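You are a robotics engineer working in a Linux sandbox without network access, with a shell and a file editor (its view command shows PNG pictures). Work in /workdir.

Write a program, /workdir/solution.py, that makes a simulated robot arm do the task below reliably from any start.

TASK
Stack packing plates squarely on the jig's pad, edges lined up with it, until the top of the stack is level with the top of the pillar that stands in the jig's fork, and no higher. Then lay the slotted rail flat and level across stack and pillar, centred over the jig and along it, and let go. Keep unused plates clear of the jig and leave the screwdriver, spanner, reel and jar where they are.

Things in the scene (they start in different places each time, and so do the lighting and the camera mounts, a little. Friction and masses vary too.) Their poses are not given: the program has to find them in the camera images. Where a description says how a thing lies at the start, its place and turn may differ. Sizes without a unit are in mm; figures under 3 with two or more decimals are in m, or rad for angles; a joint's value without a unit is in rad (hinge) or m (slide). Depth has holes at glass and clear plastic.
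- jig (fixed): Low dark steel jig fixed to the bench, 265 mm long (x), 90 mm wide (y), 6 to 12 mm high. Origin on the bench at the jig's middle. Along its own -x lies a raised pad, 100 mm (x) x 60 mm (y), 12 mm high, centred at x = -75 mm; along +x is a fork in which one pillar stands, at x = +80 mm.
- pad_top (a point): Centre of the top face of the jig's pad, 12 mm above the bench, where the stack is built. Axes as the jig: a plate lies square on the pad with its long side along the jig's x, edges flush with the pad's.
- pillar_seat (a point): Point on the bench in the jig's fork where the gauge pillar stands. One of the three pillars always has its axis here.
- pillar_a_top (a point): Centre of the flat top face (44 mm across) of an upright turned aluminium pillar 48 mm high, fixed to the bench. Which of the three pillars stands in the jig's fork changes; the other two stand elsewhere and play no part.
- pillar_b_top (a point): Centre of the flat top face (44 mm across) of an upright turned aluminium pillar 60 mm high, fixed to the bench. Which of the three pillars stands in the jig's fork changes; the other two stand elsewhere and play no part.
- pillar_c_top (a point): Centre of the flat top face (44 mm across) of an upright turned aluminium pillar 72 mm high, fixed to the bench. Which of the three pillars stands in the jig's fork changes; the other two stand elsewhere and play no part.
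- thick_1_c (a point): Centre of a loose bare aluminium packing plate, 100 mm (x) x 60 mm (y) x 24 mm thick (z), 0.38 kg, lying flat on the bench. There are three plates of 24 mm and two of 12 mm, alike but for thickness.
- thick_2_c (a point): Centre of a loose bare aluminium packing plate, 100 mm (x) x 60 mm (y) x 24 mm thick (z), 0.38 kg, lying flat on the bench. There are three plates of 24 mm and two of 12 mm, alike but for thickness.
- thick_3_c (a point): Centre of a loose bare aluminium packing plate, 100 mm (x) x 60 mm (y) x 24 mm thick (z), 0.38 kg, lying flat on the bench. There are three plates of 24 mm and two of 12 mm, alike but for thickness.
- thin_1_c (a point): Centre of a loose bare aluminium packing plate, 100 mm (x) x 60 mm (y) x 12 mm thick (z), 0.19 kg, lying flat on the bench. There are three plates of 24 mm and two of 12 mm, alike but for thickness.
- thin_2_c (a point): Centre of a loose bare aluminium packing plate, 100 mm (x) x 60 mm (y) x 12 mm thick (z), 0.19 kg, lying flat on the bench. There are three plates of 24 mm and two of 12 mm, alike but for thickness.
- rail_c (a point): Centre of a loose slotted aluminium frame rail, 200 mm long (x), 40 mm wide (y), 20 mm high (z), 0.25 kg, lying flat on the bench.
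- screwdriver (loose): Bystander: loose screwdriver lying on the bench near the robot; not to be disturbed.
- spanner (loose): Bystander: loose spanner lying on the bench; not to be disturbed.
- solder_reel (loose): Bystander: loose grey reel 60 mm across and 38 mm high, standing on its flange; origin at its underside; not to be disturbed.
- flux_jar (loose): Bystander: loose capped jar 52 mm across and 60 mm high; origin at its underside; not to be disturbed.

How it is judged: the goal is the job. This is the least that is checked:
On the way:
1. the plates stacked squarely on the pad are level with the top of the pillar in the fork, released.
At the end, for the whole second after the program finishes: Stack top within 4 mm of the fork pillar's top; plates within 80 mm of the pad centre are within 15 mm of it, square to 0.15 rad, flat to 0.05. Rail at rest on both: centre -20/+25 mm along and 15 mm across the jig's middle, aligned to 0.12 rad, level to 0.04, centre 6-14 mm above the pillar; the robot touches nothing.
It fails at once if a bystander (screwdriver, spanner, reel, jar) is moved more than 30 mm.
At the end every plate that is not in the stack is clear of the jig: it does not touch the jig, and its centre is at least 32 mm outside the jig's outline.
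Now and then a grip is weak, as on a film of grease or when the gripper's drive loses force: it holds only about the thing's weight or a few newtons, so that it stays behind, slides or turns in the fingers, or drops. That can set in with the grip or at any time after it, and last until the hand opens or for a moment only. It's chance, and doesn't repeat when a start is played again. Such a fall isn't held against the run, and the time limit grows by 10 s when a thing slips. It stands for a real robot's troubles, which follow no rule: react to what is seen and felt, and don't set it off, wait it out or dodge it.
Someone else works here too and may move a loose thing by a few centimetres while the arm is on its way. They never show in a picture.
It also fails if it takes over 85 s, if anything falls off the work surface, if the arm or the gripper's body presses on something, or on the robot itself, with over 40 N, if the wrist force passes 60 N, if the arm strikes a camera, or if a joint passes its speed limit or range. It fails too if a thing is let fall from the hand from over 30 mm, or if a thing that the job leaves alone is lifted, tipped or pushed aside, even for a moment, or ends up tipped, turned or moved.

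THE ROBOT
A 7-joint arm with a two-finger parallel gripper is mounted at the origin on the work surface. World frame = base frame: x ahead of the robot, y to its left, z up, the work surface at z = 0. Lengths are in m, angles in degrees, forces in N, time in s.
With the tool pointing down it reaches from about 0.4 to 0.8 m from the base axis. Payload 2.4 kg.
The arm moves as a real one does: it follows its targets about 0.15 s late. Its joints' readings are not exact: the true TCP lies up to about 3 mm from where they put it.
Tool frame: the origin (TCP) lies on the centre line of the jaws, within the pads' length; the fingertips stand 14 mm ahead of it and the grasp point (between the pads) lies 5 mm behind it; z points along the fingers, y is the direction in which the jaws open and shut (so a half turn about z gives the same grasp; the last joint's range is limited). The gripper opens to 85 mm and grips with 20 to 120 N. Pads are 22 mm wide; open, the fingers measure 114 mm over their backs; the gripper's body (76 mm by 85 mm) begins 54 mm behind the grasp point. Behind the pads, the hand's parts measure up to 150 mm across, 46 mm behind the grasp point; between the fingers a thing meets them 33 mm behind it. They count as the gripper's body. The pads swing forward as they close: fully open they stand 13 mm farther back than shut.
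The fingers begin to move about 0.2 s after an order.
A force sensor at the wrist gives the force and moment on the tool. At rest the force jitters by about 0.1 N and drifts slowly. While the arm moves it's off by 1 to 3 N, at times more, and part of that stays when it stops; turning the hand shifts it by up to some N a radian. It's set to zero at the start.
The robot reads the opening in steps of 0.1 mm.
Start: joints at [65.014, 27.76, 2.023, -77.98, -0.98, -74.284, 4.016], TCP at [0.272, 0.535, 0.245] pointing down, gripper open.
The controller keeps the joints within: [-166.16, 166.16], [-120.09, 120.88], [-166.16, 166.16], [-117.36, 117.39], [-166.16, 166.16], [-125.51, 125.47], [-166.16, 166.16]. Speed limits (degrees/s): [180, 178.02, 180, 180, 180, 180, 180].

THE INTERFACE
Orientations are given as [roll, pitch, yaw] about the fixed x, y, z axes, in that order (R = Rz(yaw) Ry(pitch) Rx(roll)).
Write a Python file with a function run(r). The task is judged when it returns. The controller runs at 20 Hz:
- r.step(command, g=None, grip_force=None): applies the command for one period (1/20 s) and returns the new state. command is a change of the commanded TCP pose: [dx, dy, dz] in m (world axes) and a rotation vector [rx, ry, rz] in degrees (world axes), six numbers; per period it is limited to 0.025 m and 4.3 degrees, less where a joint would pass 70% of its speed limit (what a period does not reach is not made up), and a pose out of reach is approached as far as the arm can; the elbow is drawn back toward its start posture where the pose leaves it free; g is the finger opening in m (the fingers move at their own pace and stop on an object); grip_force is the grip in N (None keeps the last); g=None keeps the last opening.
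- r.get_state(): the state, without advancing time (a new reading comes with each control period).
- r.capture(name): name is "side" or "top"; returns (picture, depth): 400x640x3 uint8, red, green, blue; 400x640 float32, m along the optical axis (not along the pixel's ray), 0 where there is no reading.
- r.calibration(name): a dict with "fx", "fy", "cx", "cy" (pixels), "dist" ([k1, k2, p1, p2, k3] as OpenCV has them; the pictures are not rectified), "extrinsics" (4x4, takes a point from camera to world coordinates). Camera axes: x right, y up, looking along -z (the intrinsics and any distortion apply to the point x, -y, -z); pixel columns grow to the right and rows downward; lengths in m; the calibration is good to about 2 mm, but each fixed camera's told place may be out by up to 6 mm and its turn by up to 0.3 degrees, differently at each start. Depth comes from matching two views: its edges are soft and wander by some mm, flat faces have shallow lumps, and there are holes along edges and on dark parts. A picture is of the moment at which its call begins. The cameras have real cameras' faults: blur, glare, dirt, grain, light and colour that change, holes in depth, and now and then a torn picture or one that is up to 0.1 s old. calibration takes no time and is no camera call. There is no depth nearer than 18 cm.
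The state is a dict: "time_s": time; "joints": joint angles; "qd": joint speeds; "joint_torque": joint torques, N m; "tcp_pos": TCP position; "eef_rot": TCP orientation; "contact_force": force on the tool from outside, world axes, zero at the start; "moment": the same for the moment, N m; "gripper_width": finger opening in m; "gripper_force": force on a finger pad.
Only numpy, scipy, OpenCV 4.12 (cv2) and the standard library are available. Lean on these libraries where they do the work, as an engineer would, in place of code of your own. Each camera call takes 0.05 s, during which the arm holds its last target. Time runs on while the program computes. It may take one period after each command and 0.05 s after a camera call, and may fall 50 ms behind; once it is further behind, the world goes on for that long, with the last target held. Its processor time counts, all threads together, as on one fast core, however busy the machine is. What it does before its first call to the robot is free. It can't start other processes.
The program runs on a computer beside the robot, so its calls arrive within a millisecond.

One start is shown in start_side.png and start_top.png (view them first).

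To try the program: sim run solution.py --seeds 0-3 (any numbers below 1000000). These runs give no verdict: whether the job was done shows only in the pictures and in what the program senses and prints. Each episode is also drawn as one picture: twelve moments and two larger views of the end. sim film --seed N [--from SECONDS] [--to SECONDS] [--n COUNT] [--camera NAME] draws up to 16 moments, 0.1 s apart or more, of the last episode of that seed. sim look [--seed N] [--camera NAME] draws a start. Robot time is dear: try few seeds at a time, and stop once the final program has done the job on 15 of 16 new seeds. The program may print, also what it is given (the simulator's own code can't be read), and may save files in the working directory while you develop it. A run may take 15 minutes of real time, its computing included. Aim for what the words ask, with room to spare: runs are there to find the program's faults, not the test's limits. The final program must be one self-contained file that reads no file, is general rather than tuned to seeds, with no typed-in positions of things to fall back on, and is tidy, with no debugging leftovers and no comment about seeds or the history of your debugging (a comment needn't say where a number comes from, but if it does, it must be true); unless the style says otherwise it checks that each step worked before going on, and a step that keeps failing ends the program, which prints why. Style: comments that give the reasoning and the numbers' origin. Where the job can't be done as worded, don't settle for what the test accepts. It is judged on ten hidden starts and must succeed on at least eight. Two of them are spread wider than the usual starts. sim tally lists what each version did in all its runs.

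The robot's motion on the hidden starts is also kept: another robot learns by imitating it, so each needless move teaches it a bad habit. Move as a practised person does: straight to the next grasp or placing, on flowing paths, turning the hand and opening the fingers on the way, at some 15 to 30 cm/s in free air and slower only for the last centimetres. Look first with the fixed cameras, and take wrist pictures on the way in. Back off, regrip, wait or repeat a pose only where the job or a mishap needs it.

View /workdir/start_side.png

View /workdir/start_top.png

```bash
cd /workdir; ls -la; sim --help; sim run --help; sim look --help; sim film --help; python3 -c "import cv2,scipy,numpy;print(cv2.__version__,scipy.__version__,numpy.__version__)"; nproc
```

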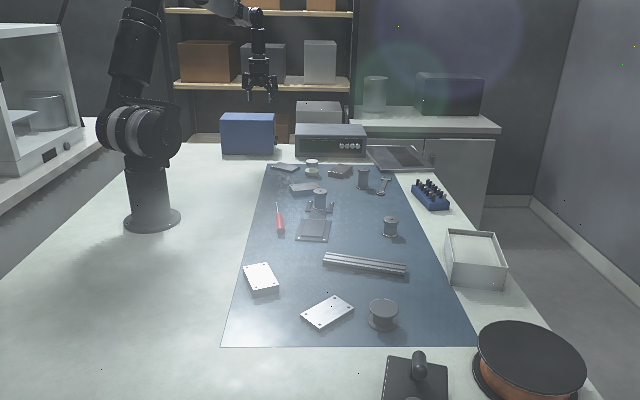

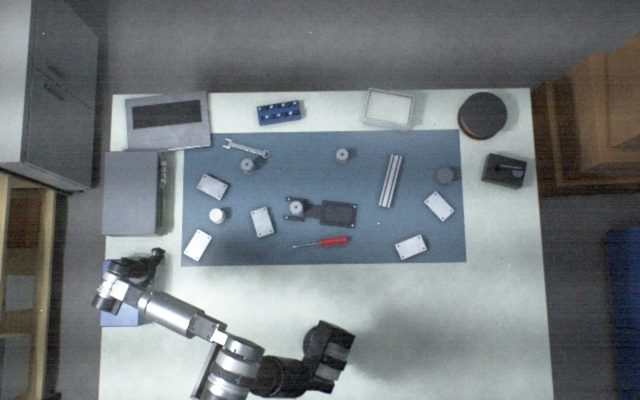

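```text
total 600
drwxr-xr-x  3 agent agent   4096 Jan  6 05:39 .
drwxr-xr-x 23 root  root    4096 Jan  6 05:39 ..
drwxr-xr-x  2 agent agent   4096 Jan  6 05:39 pics
-rw-r--r--  1 agent agent 253028 Jan  1  1970 start_side.png
-rw-r--r--  1 agent agent 346881 Jan  1  1970 start_top.png
usage: sim [-h] {run,look,film,tally} ...

positional arguments:
  {run,look,film,tally}

options:
  -h, --help            show this help message and exit
usage: sim run [-h] [--seeds SEEDS] [--film] program

positional arguments:
  program

options:
  -h, --help     show this help message and exit
  --seeds SEEDS
  --film
usage: sim look [-h] [--seed SEED] [--camera CAMERA]

options:
  -h, --help       show this help message and exit
  --seed SEED
  --camera CAMERA
usage: sim film [-h] [--seed SEED] [--from START] [--to STOP] [--n N]
                [--camera CAMERA]

options:
  -h, --help       show this help message and exit
  --seed SEED
  --from START
  --to STOP
  --n N
  --camera CAMERA
4.12.0 1.16.1 2.3.5
4
```

```bash
cd /workdir; mkdir -p data; cat > probe.py <<'E'
import numpy as np, pickle, time, os
def run(r):
    d={'state':r.get_state()}
    for n in ('top','side'):
        d['cal_'+n]=r.calibration(n)
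        d[n]=[r.capture(n) for _ in range(6)]
    print(r.get_state()); print(d['cal_top'],d['cal_side'])
    k=len(os.listdir('data'))
    pickle.dump(d,open('data/p%d_%d.pkl'%(k,int(abs(d['cal_top']['extrinsics'][0][3])*1e6)),'wb'))
E
sim run probe.py --seeds 0-3; ls -la data pics
```

```text
seed 0: ran (1.9 s)
  peaks (forces smoothed over 0.04 s; joint_speed as a share of its limit): {'wrist_N': 0.02, 'joint_speed': 0.0}
  printed:
    {'time_s': 0.6, 'joints': array([ 65.01356365,  27.7598049 ,   2.02630422, -78.02922919,
            -0.97477362, -74.2838195 ,   4.01636337]), 'qd': array([-0.04842749, -0.10888292, -0.05168051,  0.01839737,  0.0609545 ,
            0.01610447,  0.07616962]), 'joint_torque': array([-3.72970648e-02, -3.92516222e+01, -1.53614761e+00,  1.42137314e+01,
           -6.39683326e-01,  4.71816370e-02, -1.13087411e-02]), 'tcp_pos': array([0.27140219, 0.53468637, 0.24491497]), 'eef_rot': array([-1.79998335e+02,  5.61412525e-02,  6.30903494e+01]), 'contact_force': array([-0.01532246, -0.08453709,  0.04063751]), 'moment': array([-0.00314756, -0.00624461, -0.00145693]), 'gripper_force': 0.0, 'gripper_width': 0.085396}
    {'fx': 535.39, 'fy': 535.39, 'cx': 319.5, 'cy': 199.5, 'dist': array([0., 0., 0., 0., 0.]), 'extrinsics': array([[-7.31554072e-03,  9.87790286e-01, -1.55617590e-01,
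             2.16728445e-01],
           [-9.99973203e-01, -7.18335155e-03,  1.41179290e-03,
            -7.86534958e-03],
           [ 2.76699452e-04,  1.55623748e-01,  9.87816366e-01,
             1.94725790e+00],
           [ 0.00000000e+00,  0.00000000e+00,  0.00000000e+00,
             1.00000000e+00]])} {'fx': 434.675, 'fy': 434.675, 'cx': 320.8, 'cy': 200.535, 'dist': array([0., 0., 0., 0., 0.]), 'extrinsics': array([[ 0.99891547,  0.00995035, -0.04548477,  0.45682909],
           [-0.04567846,  0.39867495, -0.91595402, -1.17901927],
           [ 0.00901958,  0.91703832,  0.39869709,  0.58155865],
           [ 0.        ,  0.        ,  0.        ,  1.        ]])}
seed 1: ran (1.9 s)
  peaks (forces smoothed over 0.04 s; joint_speed as a share of its limit): {'wrist_N': 0.02, 'joint_speed': 0.0}
  printed:
    {'time_s': 0.6, 'joints': array([ 65.01360347,  27.75985344,   2.02630222, -78.02908457,
            -0.97463438, -74.28401174,   4.01630317]), 'qd': array([ 0.14105567,  0.00746628,  0.09010425, -0.21948945, -0.06932881,
            0.01136891,  0.12828478]), 'joint_torque': array([-3.15539014e-02, -3.92077964e+01, -1.56579420e+00,  1.43041390e+01,
           -5.92601255e-01,  4.16158872e-03,  4.22298384e-02]), 'tcp_pos': array([0.2714012 , 0.53468679, 0.24491535]), 'eef_rot': array([-1.79998208e+02,  5.62465243e-02,  6.30904075e+01]), 'contact_force': array([-0.01205978, -0.04788189,  0.0651634 ]), 'moment': array([ 0.00166025, -0.00524698, -0.00381663]), 'gripper_force': 0.0, 'gripper_width': 0.085396}
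    {'fx': 535.39, 'fy': 535.39, 'cx': 319.5, 'cy': 199.5, 'dist': array([0., 0., 0., 0., 0.]), 'extrinsics': array([[-0.01993897,  0.98684095, -0.16045991,  0.19922242],
           [-0.99978458, -0.02060547, -0.00249063,  0.0027072 ],
           [-0.00576421,  0.16037568,  0.98703922,  1.9683173 ],
           [ 0.        ,  0.        ,  0.        ,  1.        ]])} {'fx': 434.675, 'fy': 434.675, 'cx': 320.8, 'cy': 200.535, 'dist': array([0., 0., 0., 0., 0.]), 'extrinsics': array([[ 0.99787893,  0.04777664, -0.04421573,  0.45639579],
           [-0.05993139,  0.4090849 , -0.9105261 , -1.16469036],
           [-0.02541389,  0.91124472,  0.41108053,  0.595977  ],
           [ 0.        ,  0.        ,  0.        ,  1.        ]])}
seed 2: ran (1.9 s)
  peaks (forces smoothed over 0.04 s; joint_speed as a share of its limit): {'wrist_N': 0.02, 'joint_speed': 0.0}
  printed:
    {'time_s': 0.6, 'joints': array([ 65.0136403 ,  27.75998547,   2.02658344, -78.02910844,
            -0.97473186, -74.28387138,   4.01628797]), 'qd': array([ 0.08993048, -0.12631432,  0.01800058,  0.05389159, -0.07190841,
            0.16805964, -0.11410731]), 'joint_torque': array([-1.43609846e-03, -3.91791113e+01, -1.53254165e+00,  1.41999908e+01,
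           -5.93443994e-01, -2.55001281e-02, -1.63916825e-02]), 'tcp_pos': array([0.27139928, 0.53468877, 0.24491366]), 'eef_rot': array([-1.79998167e+02,  5.62601571e-02,  6.30907353e+01]), 'contact_force': array([ 0.03044335, -0.05506059, -0.09937042]), 'moment': array([-0.01409944, -0.00322384,  0.00297507]), 'gripper_force': 0.0, 'gripper_width': 0.085396}
    {'fx': 535.39, 'fy': 535.39, 'cx': 319.5, 'cy': 199.5, 'dist': array([0., 0., 0., 0., 0.]), 'extrinsics': array([[ 0.01447231,  0.98709408, -0.15948614,  0.21065182],
           [-0.99974664,  0.017035  ,  0.01471287,  0.01966251],
           [ 0.01723983,  0.1592328 ,  0.98709052,  1.9736267 ],
           [ 0.        ,  0.        ,  0.        ,  1.        ]])} {'fx': 434.675, 'fy': 434.675, 'cx': 320.8, 'cy': 200.535, 'dist': array([0., 0., 0., 0., 0.]), 'extrinsics': array([[ 0.99838751,  0.01203011, -0.05547657,  0.45266923],
           [-0.05525471,  0.42995098, -0.90115985, -1.16075912],
           [ 0.01301116,  0.90277208,  0.42992241,  0.61773365],
           [ 0.        ,  0.        ,  0.        ,  1.        ]])}
seed 3: ran (1.9 s)
  peaks (forces smoothed over 0.04 s; joint_speed as a share of its limit): {'wrist_N': 0.02, 'joint_speed': 0.0}
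  printed:
    {'time_s': 0.6, 'joints': array([ 65.01347285,  27.75995859,   2.02658194, -78.02919176,
            -0.97468692, -74.28389029,   4.01632929]), 'qd': array([-0.00487605, -0.01840583,  0.1471786 ,  0.00460585, -0.16316292,
            0.11442898, -0.06104881]), 'joint_torque': array([ 6.90452004e-02, -3.92248968e+01, -1.55483265e+00,  1.42174773e+01,
           -6.18545162e-01,  3.15515176e-02, -8.32557939e-03]), 'tcp_pos': array([0.27140036, 0.53468742, 0.24491334]), 'eef_rot': array([-1.79998130e+02,  5.63382631e-02,  6.30905144e+01]), 'contact_force': array([-0.05319563,  0.07441658, -0.01628123]), 'moment': array([-0.00148484, -0.01625347, -0.00227832]), 'gripper_force': 0.0, 'gripper_width': 0.085396}
    {'fx': 535.39, 'fy': 535.39, 'cx': 319.5, 'cy': 199.5, 'dist': array([0., 0., 0., 0., 0.]), 'extrinsics': array([[ 2.32095040e-02,  9.89888071e-01, -1.39939011e-01,
             2.23681537e-01],
           [-9.99729324e-01,  2.27553226e-02, -4.84496359e-03,
             2.86425327e-03],
           [-1.61161433e-03,  1.40013582e-01,  9.90148272e-01,
             1.97453703e+00],
           [ 0.00000000e+00,  0.00000000e+00,  0.00000000e+00,
             1.00000000e+00]])} {'fx': 434.675, 'fy': 434.675, 'cx': 320.8, 'cy': 200.535, 'dist': array([0., 0., 0., 0., 0.]), 'extrinsics': array([[ 0.99856674,  0.01213923, -0.05212576,  0.43637553],
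           [-0.05259987,  0.40247156, -0.91392007, -1.15516492],
           [ 0.00988485,  0.915352  ,  0.40253324,  0.5822542 ],
           [ 0.        ,  0.        ,  0.        ,  1.        ]])}
4 run
data:
total 84024
drwxr-xr-x 2 agent agent     4096 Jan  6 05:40 .
drwxr-xr-x 4 agent agent     4096 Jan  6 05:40 ..
-rw-r--r-- 1 agent agent 21506606 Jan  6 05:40 p0_223681.pkl
-rw-r--r-- 1 agent agent 21506606 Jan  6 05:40 p1_199222.pkl
-rw-r--r-- 1 agent agent 21506606 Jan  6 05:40 p2_216728.pkl
-rw-r--r-- 1 agent agent 21506606 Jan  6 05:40 p3_210651.pkl

pics:
total 8
drwxr-xr-x 2 agent agent 4096 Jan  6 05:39 .
drwxr-xr-x 4 agent agent 4096 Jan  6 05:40 ..
```

```bash
cd /workdir; cat > dv.py <<'E'
import numpy as np, pickle, glob, cv2
def cloud(depth,cal):
    v,u=np.mgrid[:400,:640]
    P=np.stack([(u-cal['cx'])/cal['fx']*depth,-(v-cal['cy'])/cal['fy']*depth,-depth],-1)
    T=cal['extrinsics']; return P@T[:3,:3].T+T[:3,3]
def proj(P,cal):
    T=cal['extrinsics']; c=(P-T[:3,3])@T[:3,:3]
    return cal['cx']+cal['fx']*c[...,0]/-c[...,2], cal['cy']-cal['fy']*c[...,1]/-c[...,2]
def ortho(img,cal,z=0,res=0.001,interp=cv2.INTER_CUBIC):
    X,Y=np.meshgrid(np.arange(.85,.28,-res),np.arange(.6,-.6,-res),indexing='ij')
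    u,v=proj(np.stack([X,Y,X*0+z],-1),cal)
    return cv2.remap(img,u.astype('f4'),v.astype('f4'),interp)
if __name__=='__main__':
  for i,f in enumerate(sorted(glob.glob('data/p*.pkl'))):
    d=pickle.load(open(f,'rb')); out=[]
    for n in('top','side'):
        cal=d['cal_'+n]
        im=np.median([a for a,b in d[n]],0).astype('u1')[...,::-1].copy()
        D=np.array([b for a,b in d[n]]); D[D==0]=np.nan
        Dm=np.nanmedian(D,0)
        z=cloud(Dm,cal)[...,2]
        zc=cv2.applyColorMap(np.clip((np.nan_to_num(z)+.015)/.09*255,0,255).astype('u1'),cv2.COLORMAP_TURBO); zc[np.isnan(z)]=0
        if n=='top': out.append(np.vstack([ortho(im,cal,.012),ortho(zc,cal,.012,interp=0)]))
        else: out.append(np.vstack([cv2.resize(x[140:360,190:490],None,fx=4,fy=4,interpolation=cv2.INTER_CUBIC if x is im else 0) for x in (im,zc)]))
        print(n,'temporal sd',np.nanmedian(np.nanstd(D,0)[150:260,200:450]), np.nanpercentile(z[150:260,260:400],[10,50,90]))
    cv2.imwrite(f'pics/t{i}.png',out[0]);cv2.imwrite(f'pics/s{i}.png',out[1])
E
python3 -W ignore dv.py
```

View /workdir/pics/t0.png

View /workdir/pics/s0.png

```text
top temporal sd 0.0054423343 [-0.0042787   0.00088462  0.00995282]
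side temporal sd 0.0038741685 [-0.00931    -0.00562     0.01322185]
top temporal sd 0.005471423 [-0.0088798  -0.00363993  0.00663124]
side temporal sd 0.00374792 [-0.00644412 -0.00352778  0.01399926]
top temporal sd 0.0053382707 [-0.00867426 -0.00351614  0.00577007]
side temporal sd 0.0038137338 [-0.00027902  0.00262107  0.02050127]
top temporal sd 0.0054926164 [-0.00522071  0.00039815  0.00961022]
side temporal sd 0.0036963862 [-0.00162191  0.00105901  0.01898312]
```

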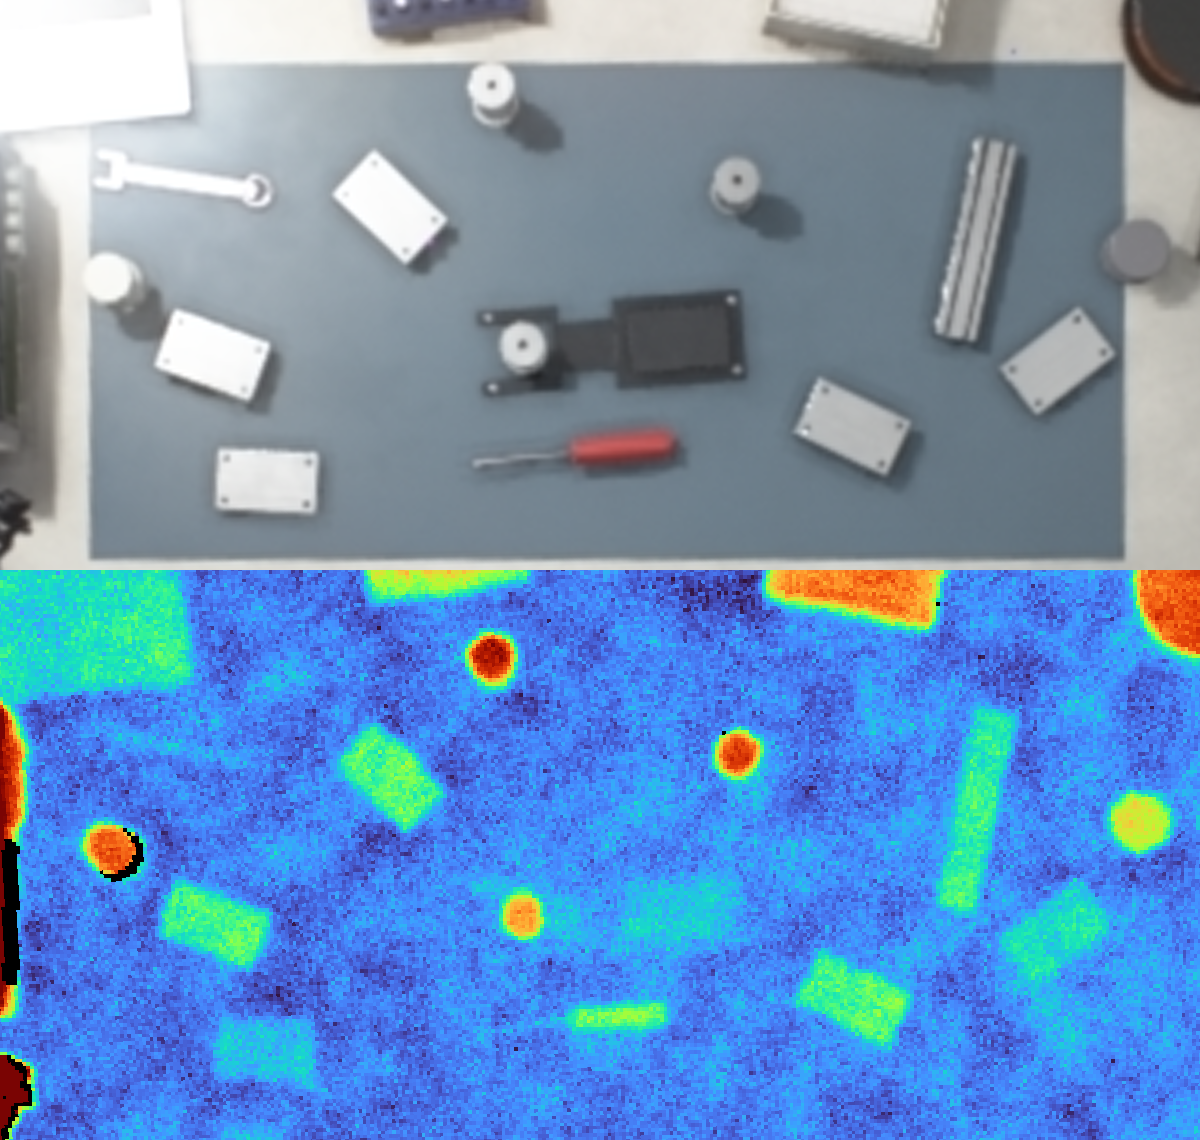

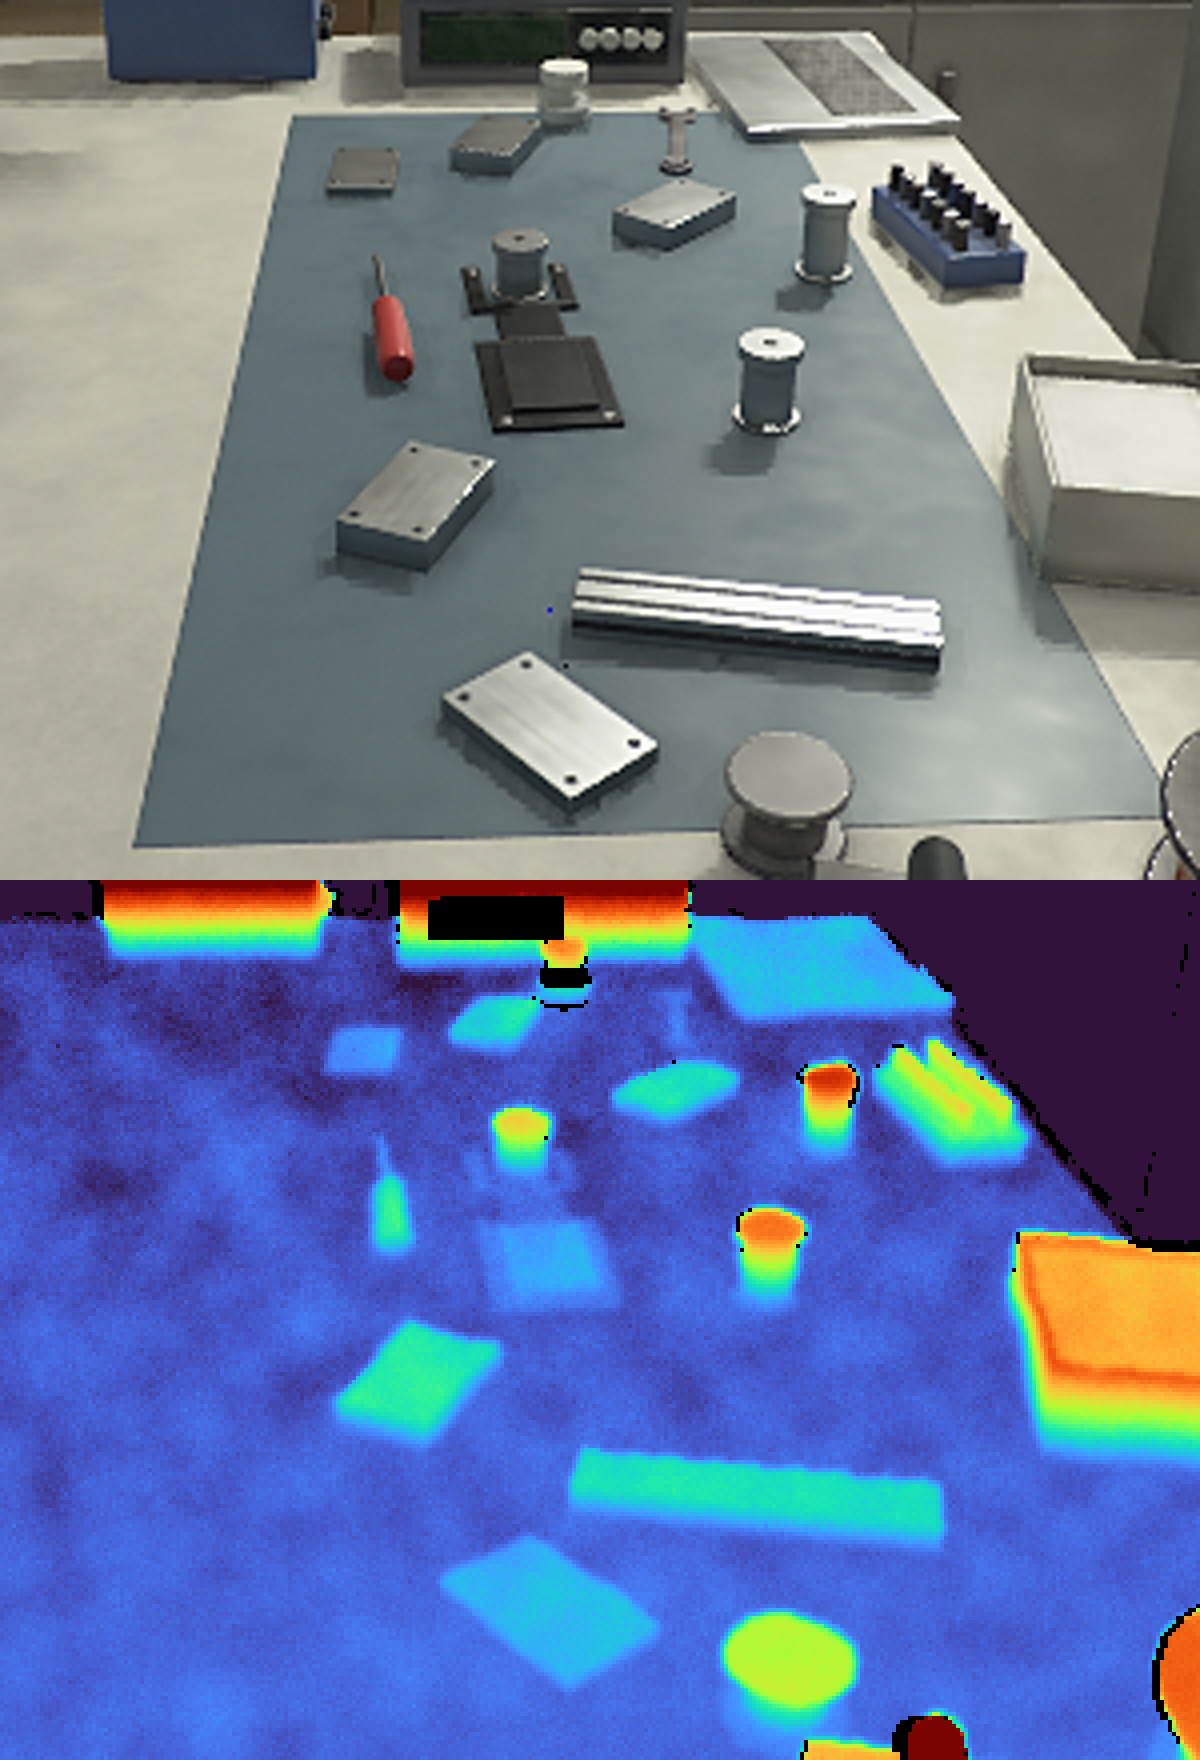

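```bash
cd /workdir; python3 -c "
import cv2,numpy as np
cv2.imwrite('pics/a.png',np.vstack([cv2.imread(f'pics/t{i}.png')[:570] for i in (1,2,3)]))
import pickle,glob
o=[]
for f in sorted(glob.glob('data/p*.pkl')):
    d=pickle.load(open(f,'rb')); o.append(np.hstack([d['top'][0][0],d['side'][0][0]])[...,::-1])
cv2.imwrite('pics/b.png',np.vstack(o))
"
```

View /workdir/pics/a.png

View /workdir/pics/b.png

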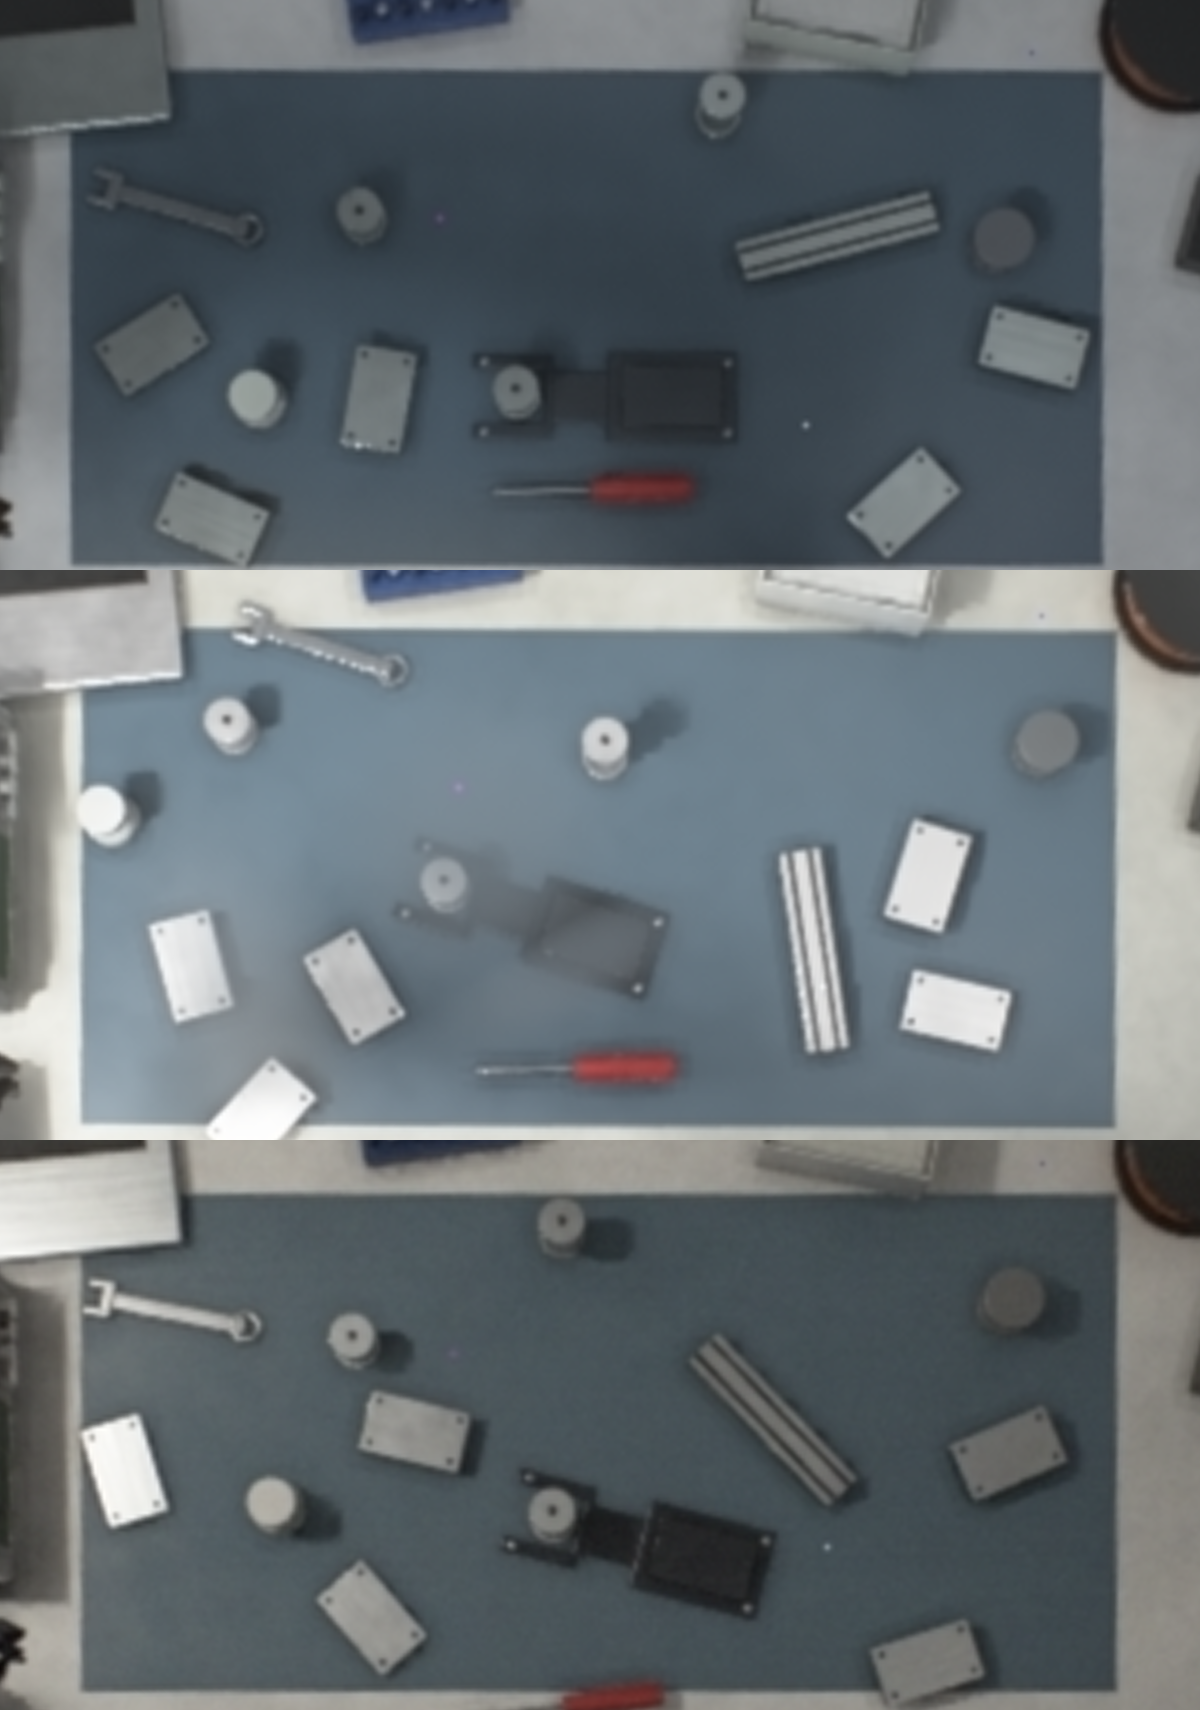

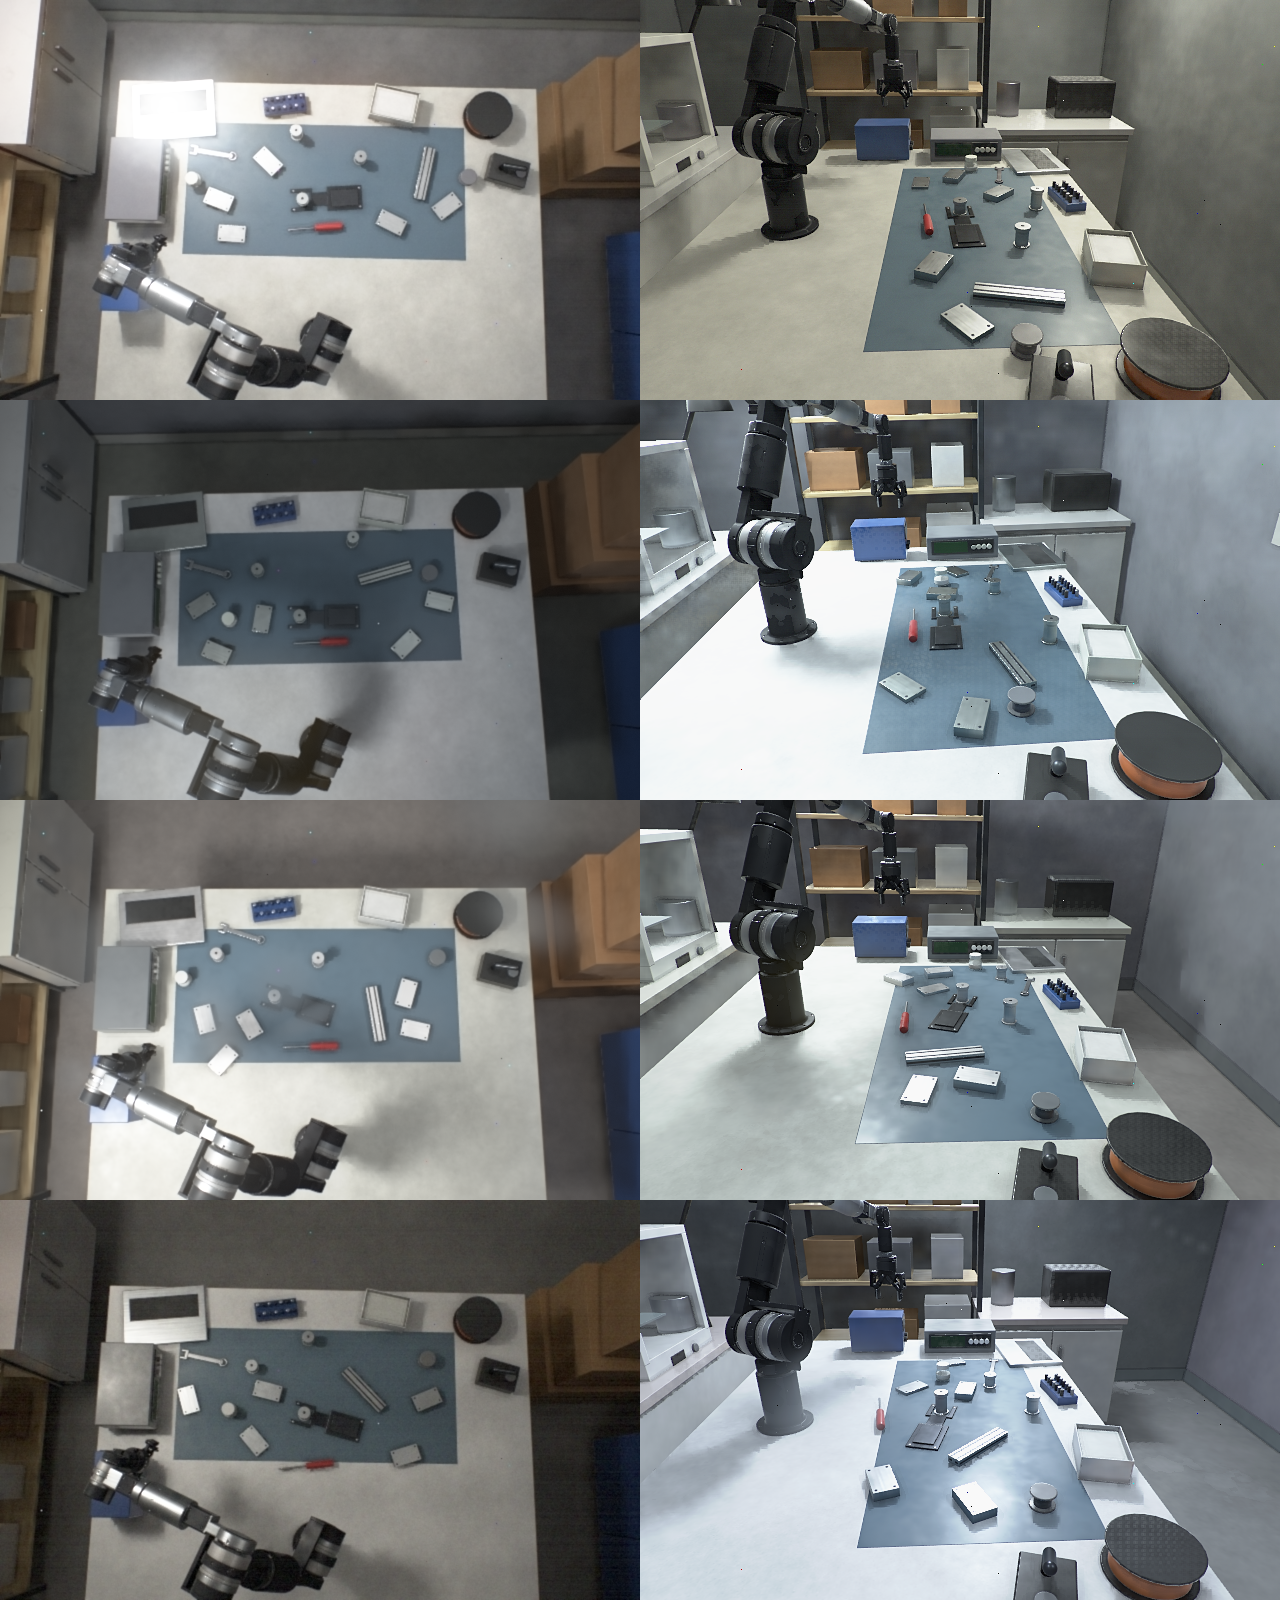

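```bash
cd /workdir; cat > cal1.py <<'E'
from dv import *
from scipy.spatial.transform import Rotation as Rot
from scipy import ndimage as ni
def level(D,cal):
    cal=dict(cal)
    for it in range(2):
        P=cloud(D,cal)[::2,::2].reshape(-1,3)
        P=P[np.isfinite(P[:,2])&(abs(P[:,2])<.025)&(P[:,0]>-.2)&(P[:,0]<.9)&(abs(P[:,1])<.75)]
        A=np.c_[P[:,:2],np.ones(len(P))]; k=np.ones(len(P),bool)
        for t in(.012,.008,.006,.006,.006):
            c=np.linalg.lstsq(A[k],P[k,2],rcond=None)[0]; k=abs(A@c-P[:,2])<t
        T=cal['extrinsics'].copy(); R=Rot.from_rotvec([-c[1],c[0],0]).as_matrix()
        T[:3,:3]=R@T[:3,:3]; T[2,3]-=c@[T[0,3],T[1,3],1]; cal['extrinsics']=T
        if it==0: print('  tilt',np.degrees(c[:2]).round(2),'dz',round(1e3*c@[T[0,3],T[1,3],1],1),end=' ')
    return cal
def mat(im,cal):
    g=im.astype('f4').mean(-1); out=[]
    for ax,v0,rng in((0,.29,(-.45,.45)),(0,.79,(-.3,.35)),(1,-.52,(.33,.7)),(1,.52,(.33,.6))):
        s=np.arange(-.03,.03,.0005)+v0; t=np.linspace(*rng,60)
        S,Tt=np.meshgrid(s,t); P=np.stack([S,Tt,S*0] if ax==0 else [Tt,S,S*0],-1)
        u,v=proj(P,cal); I=ni.map_coordinates(g,[v,u],order=3)
        G=ni.gaussian_filter1d(I,4,axis=1,order=1)*(1 if v0>.4 else -1)
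        e=s[G.argmax(1)]; k=abs(e-np.median(e))<.004
        c=np.polyfit(t[k]-(0 if ax==0 else .5),e[k],1); out+=[c[1]*1e3,np.degrees(c[0])]
    return np.round(out,2)
if __name__=='__main__':
  res=[]
  for i,f in enumerate(sorted(glob.glob('data/p*.pkl'))):
    d=pickle.load(open(f,'rb')); row=[]
    for n in('top','side'):
        cal=d['cal_'+n]
        im=np.median([a for a,b in d[n]],0)
        D=np.array([b for a,b in d[n]]); D[D==0]=np.nan
        Dm=np.nanmean(D,0)
        print(n,mat(im,cal)[::2],end=''); c2=level(Dm,cal); m=mat(im,c2); print(m[::2],m[1::2])
        z=cloud(Dm,c2)[...,2]
        row.append(cv2.applyColorMap(np.clip((np.nan_to_num(z)+.01)/.02*255,0,255).astype('u1'),cv2.COLORMAP_TURBO))
    res.append(np.hstack(row))
  cv2.imwrite('pics/a.png',np.vstack(res))
E
python3 -W ignore cal1.py
```

View /workdir/pics/a.png

```text
top [ 290.77  790.97 -527.29  514.15]  tilt [ 0.02 -0.15] dz -0.5 [ 289.89  790.25 -521.78  519.76] [-0.01 -0.06  0.1   0.06]
side [ 294.71  789.02 -523.04  495.58]  tilt [ 0.09 -0.26] dz -1.1 [ 292.08  791.86 -516.04  523.15] [ 0.11 -0.01 -0.35 -0.15]
top [ 285.16  783.82 -505.19  533.14]  tilt [-0.05  0.3 ] dz -3.9 [ 287.14  786.92 -517.3   523.19] [-0.03 -0.07  0.07  0.04]
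side [ 293.82  789.67 -525.34  505.58]  tilt [-0.08 -0.02] dz -3.8 [ 293.5   793.14 -520.7   518.45] [ 0.11  0.04 -0.15  0.19]
top [ 294.62  794.27 -518.26  522.27]  tilt [0.02 0.08] dz -4.3 [ 294.07  794.73 -522.11  520.63] [ 0.15  0.23 -0.14 -0.2 ]
side [ 288.66  788.72 -521.98  520.75]  tilt [-0.21  0.16] dz -1.9 [ 291.41  790.82 -523.45  510.93] [ 0.14 -0.01  0.09 -0.17]
top [ 299.2   800.11 -519.46  522.43]  tilt [0.24 0.01] dz -2.3 [ 291.03  791.78 -520.21  522.37] [ 0.05  0.05 -0.    0.06]
side [ 293.59  794.38 -517.01  521.42]  tilt [0.33 0.12] dz -3.3 [ 289.65  790.08 -516.61  520.35] [-0.1  -0.13  0.02  0.1 ]
```

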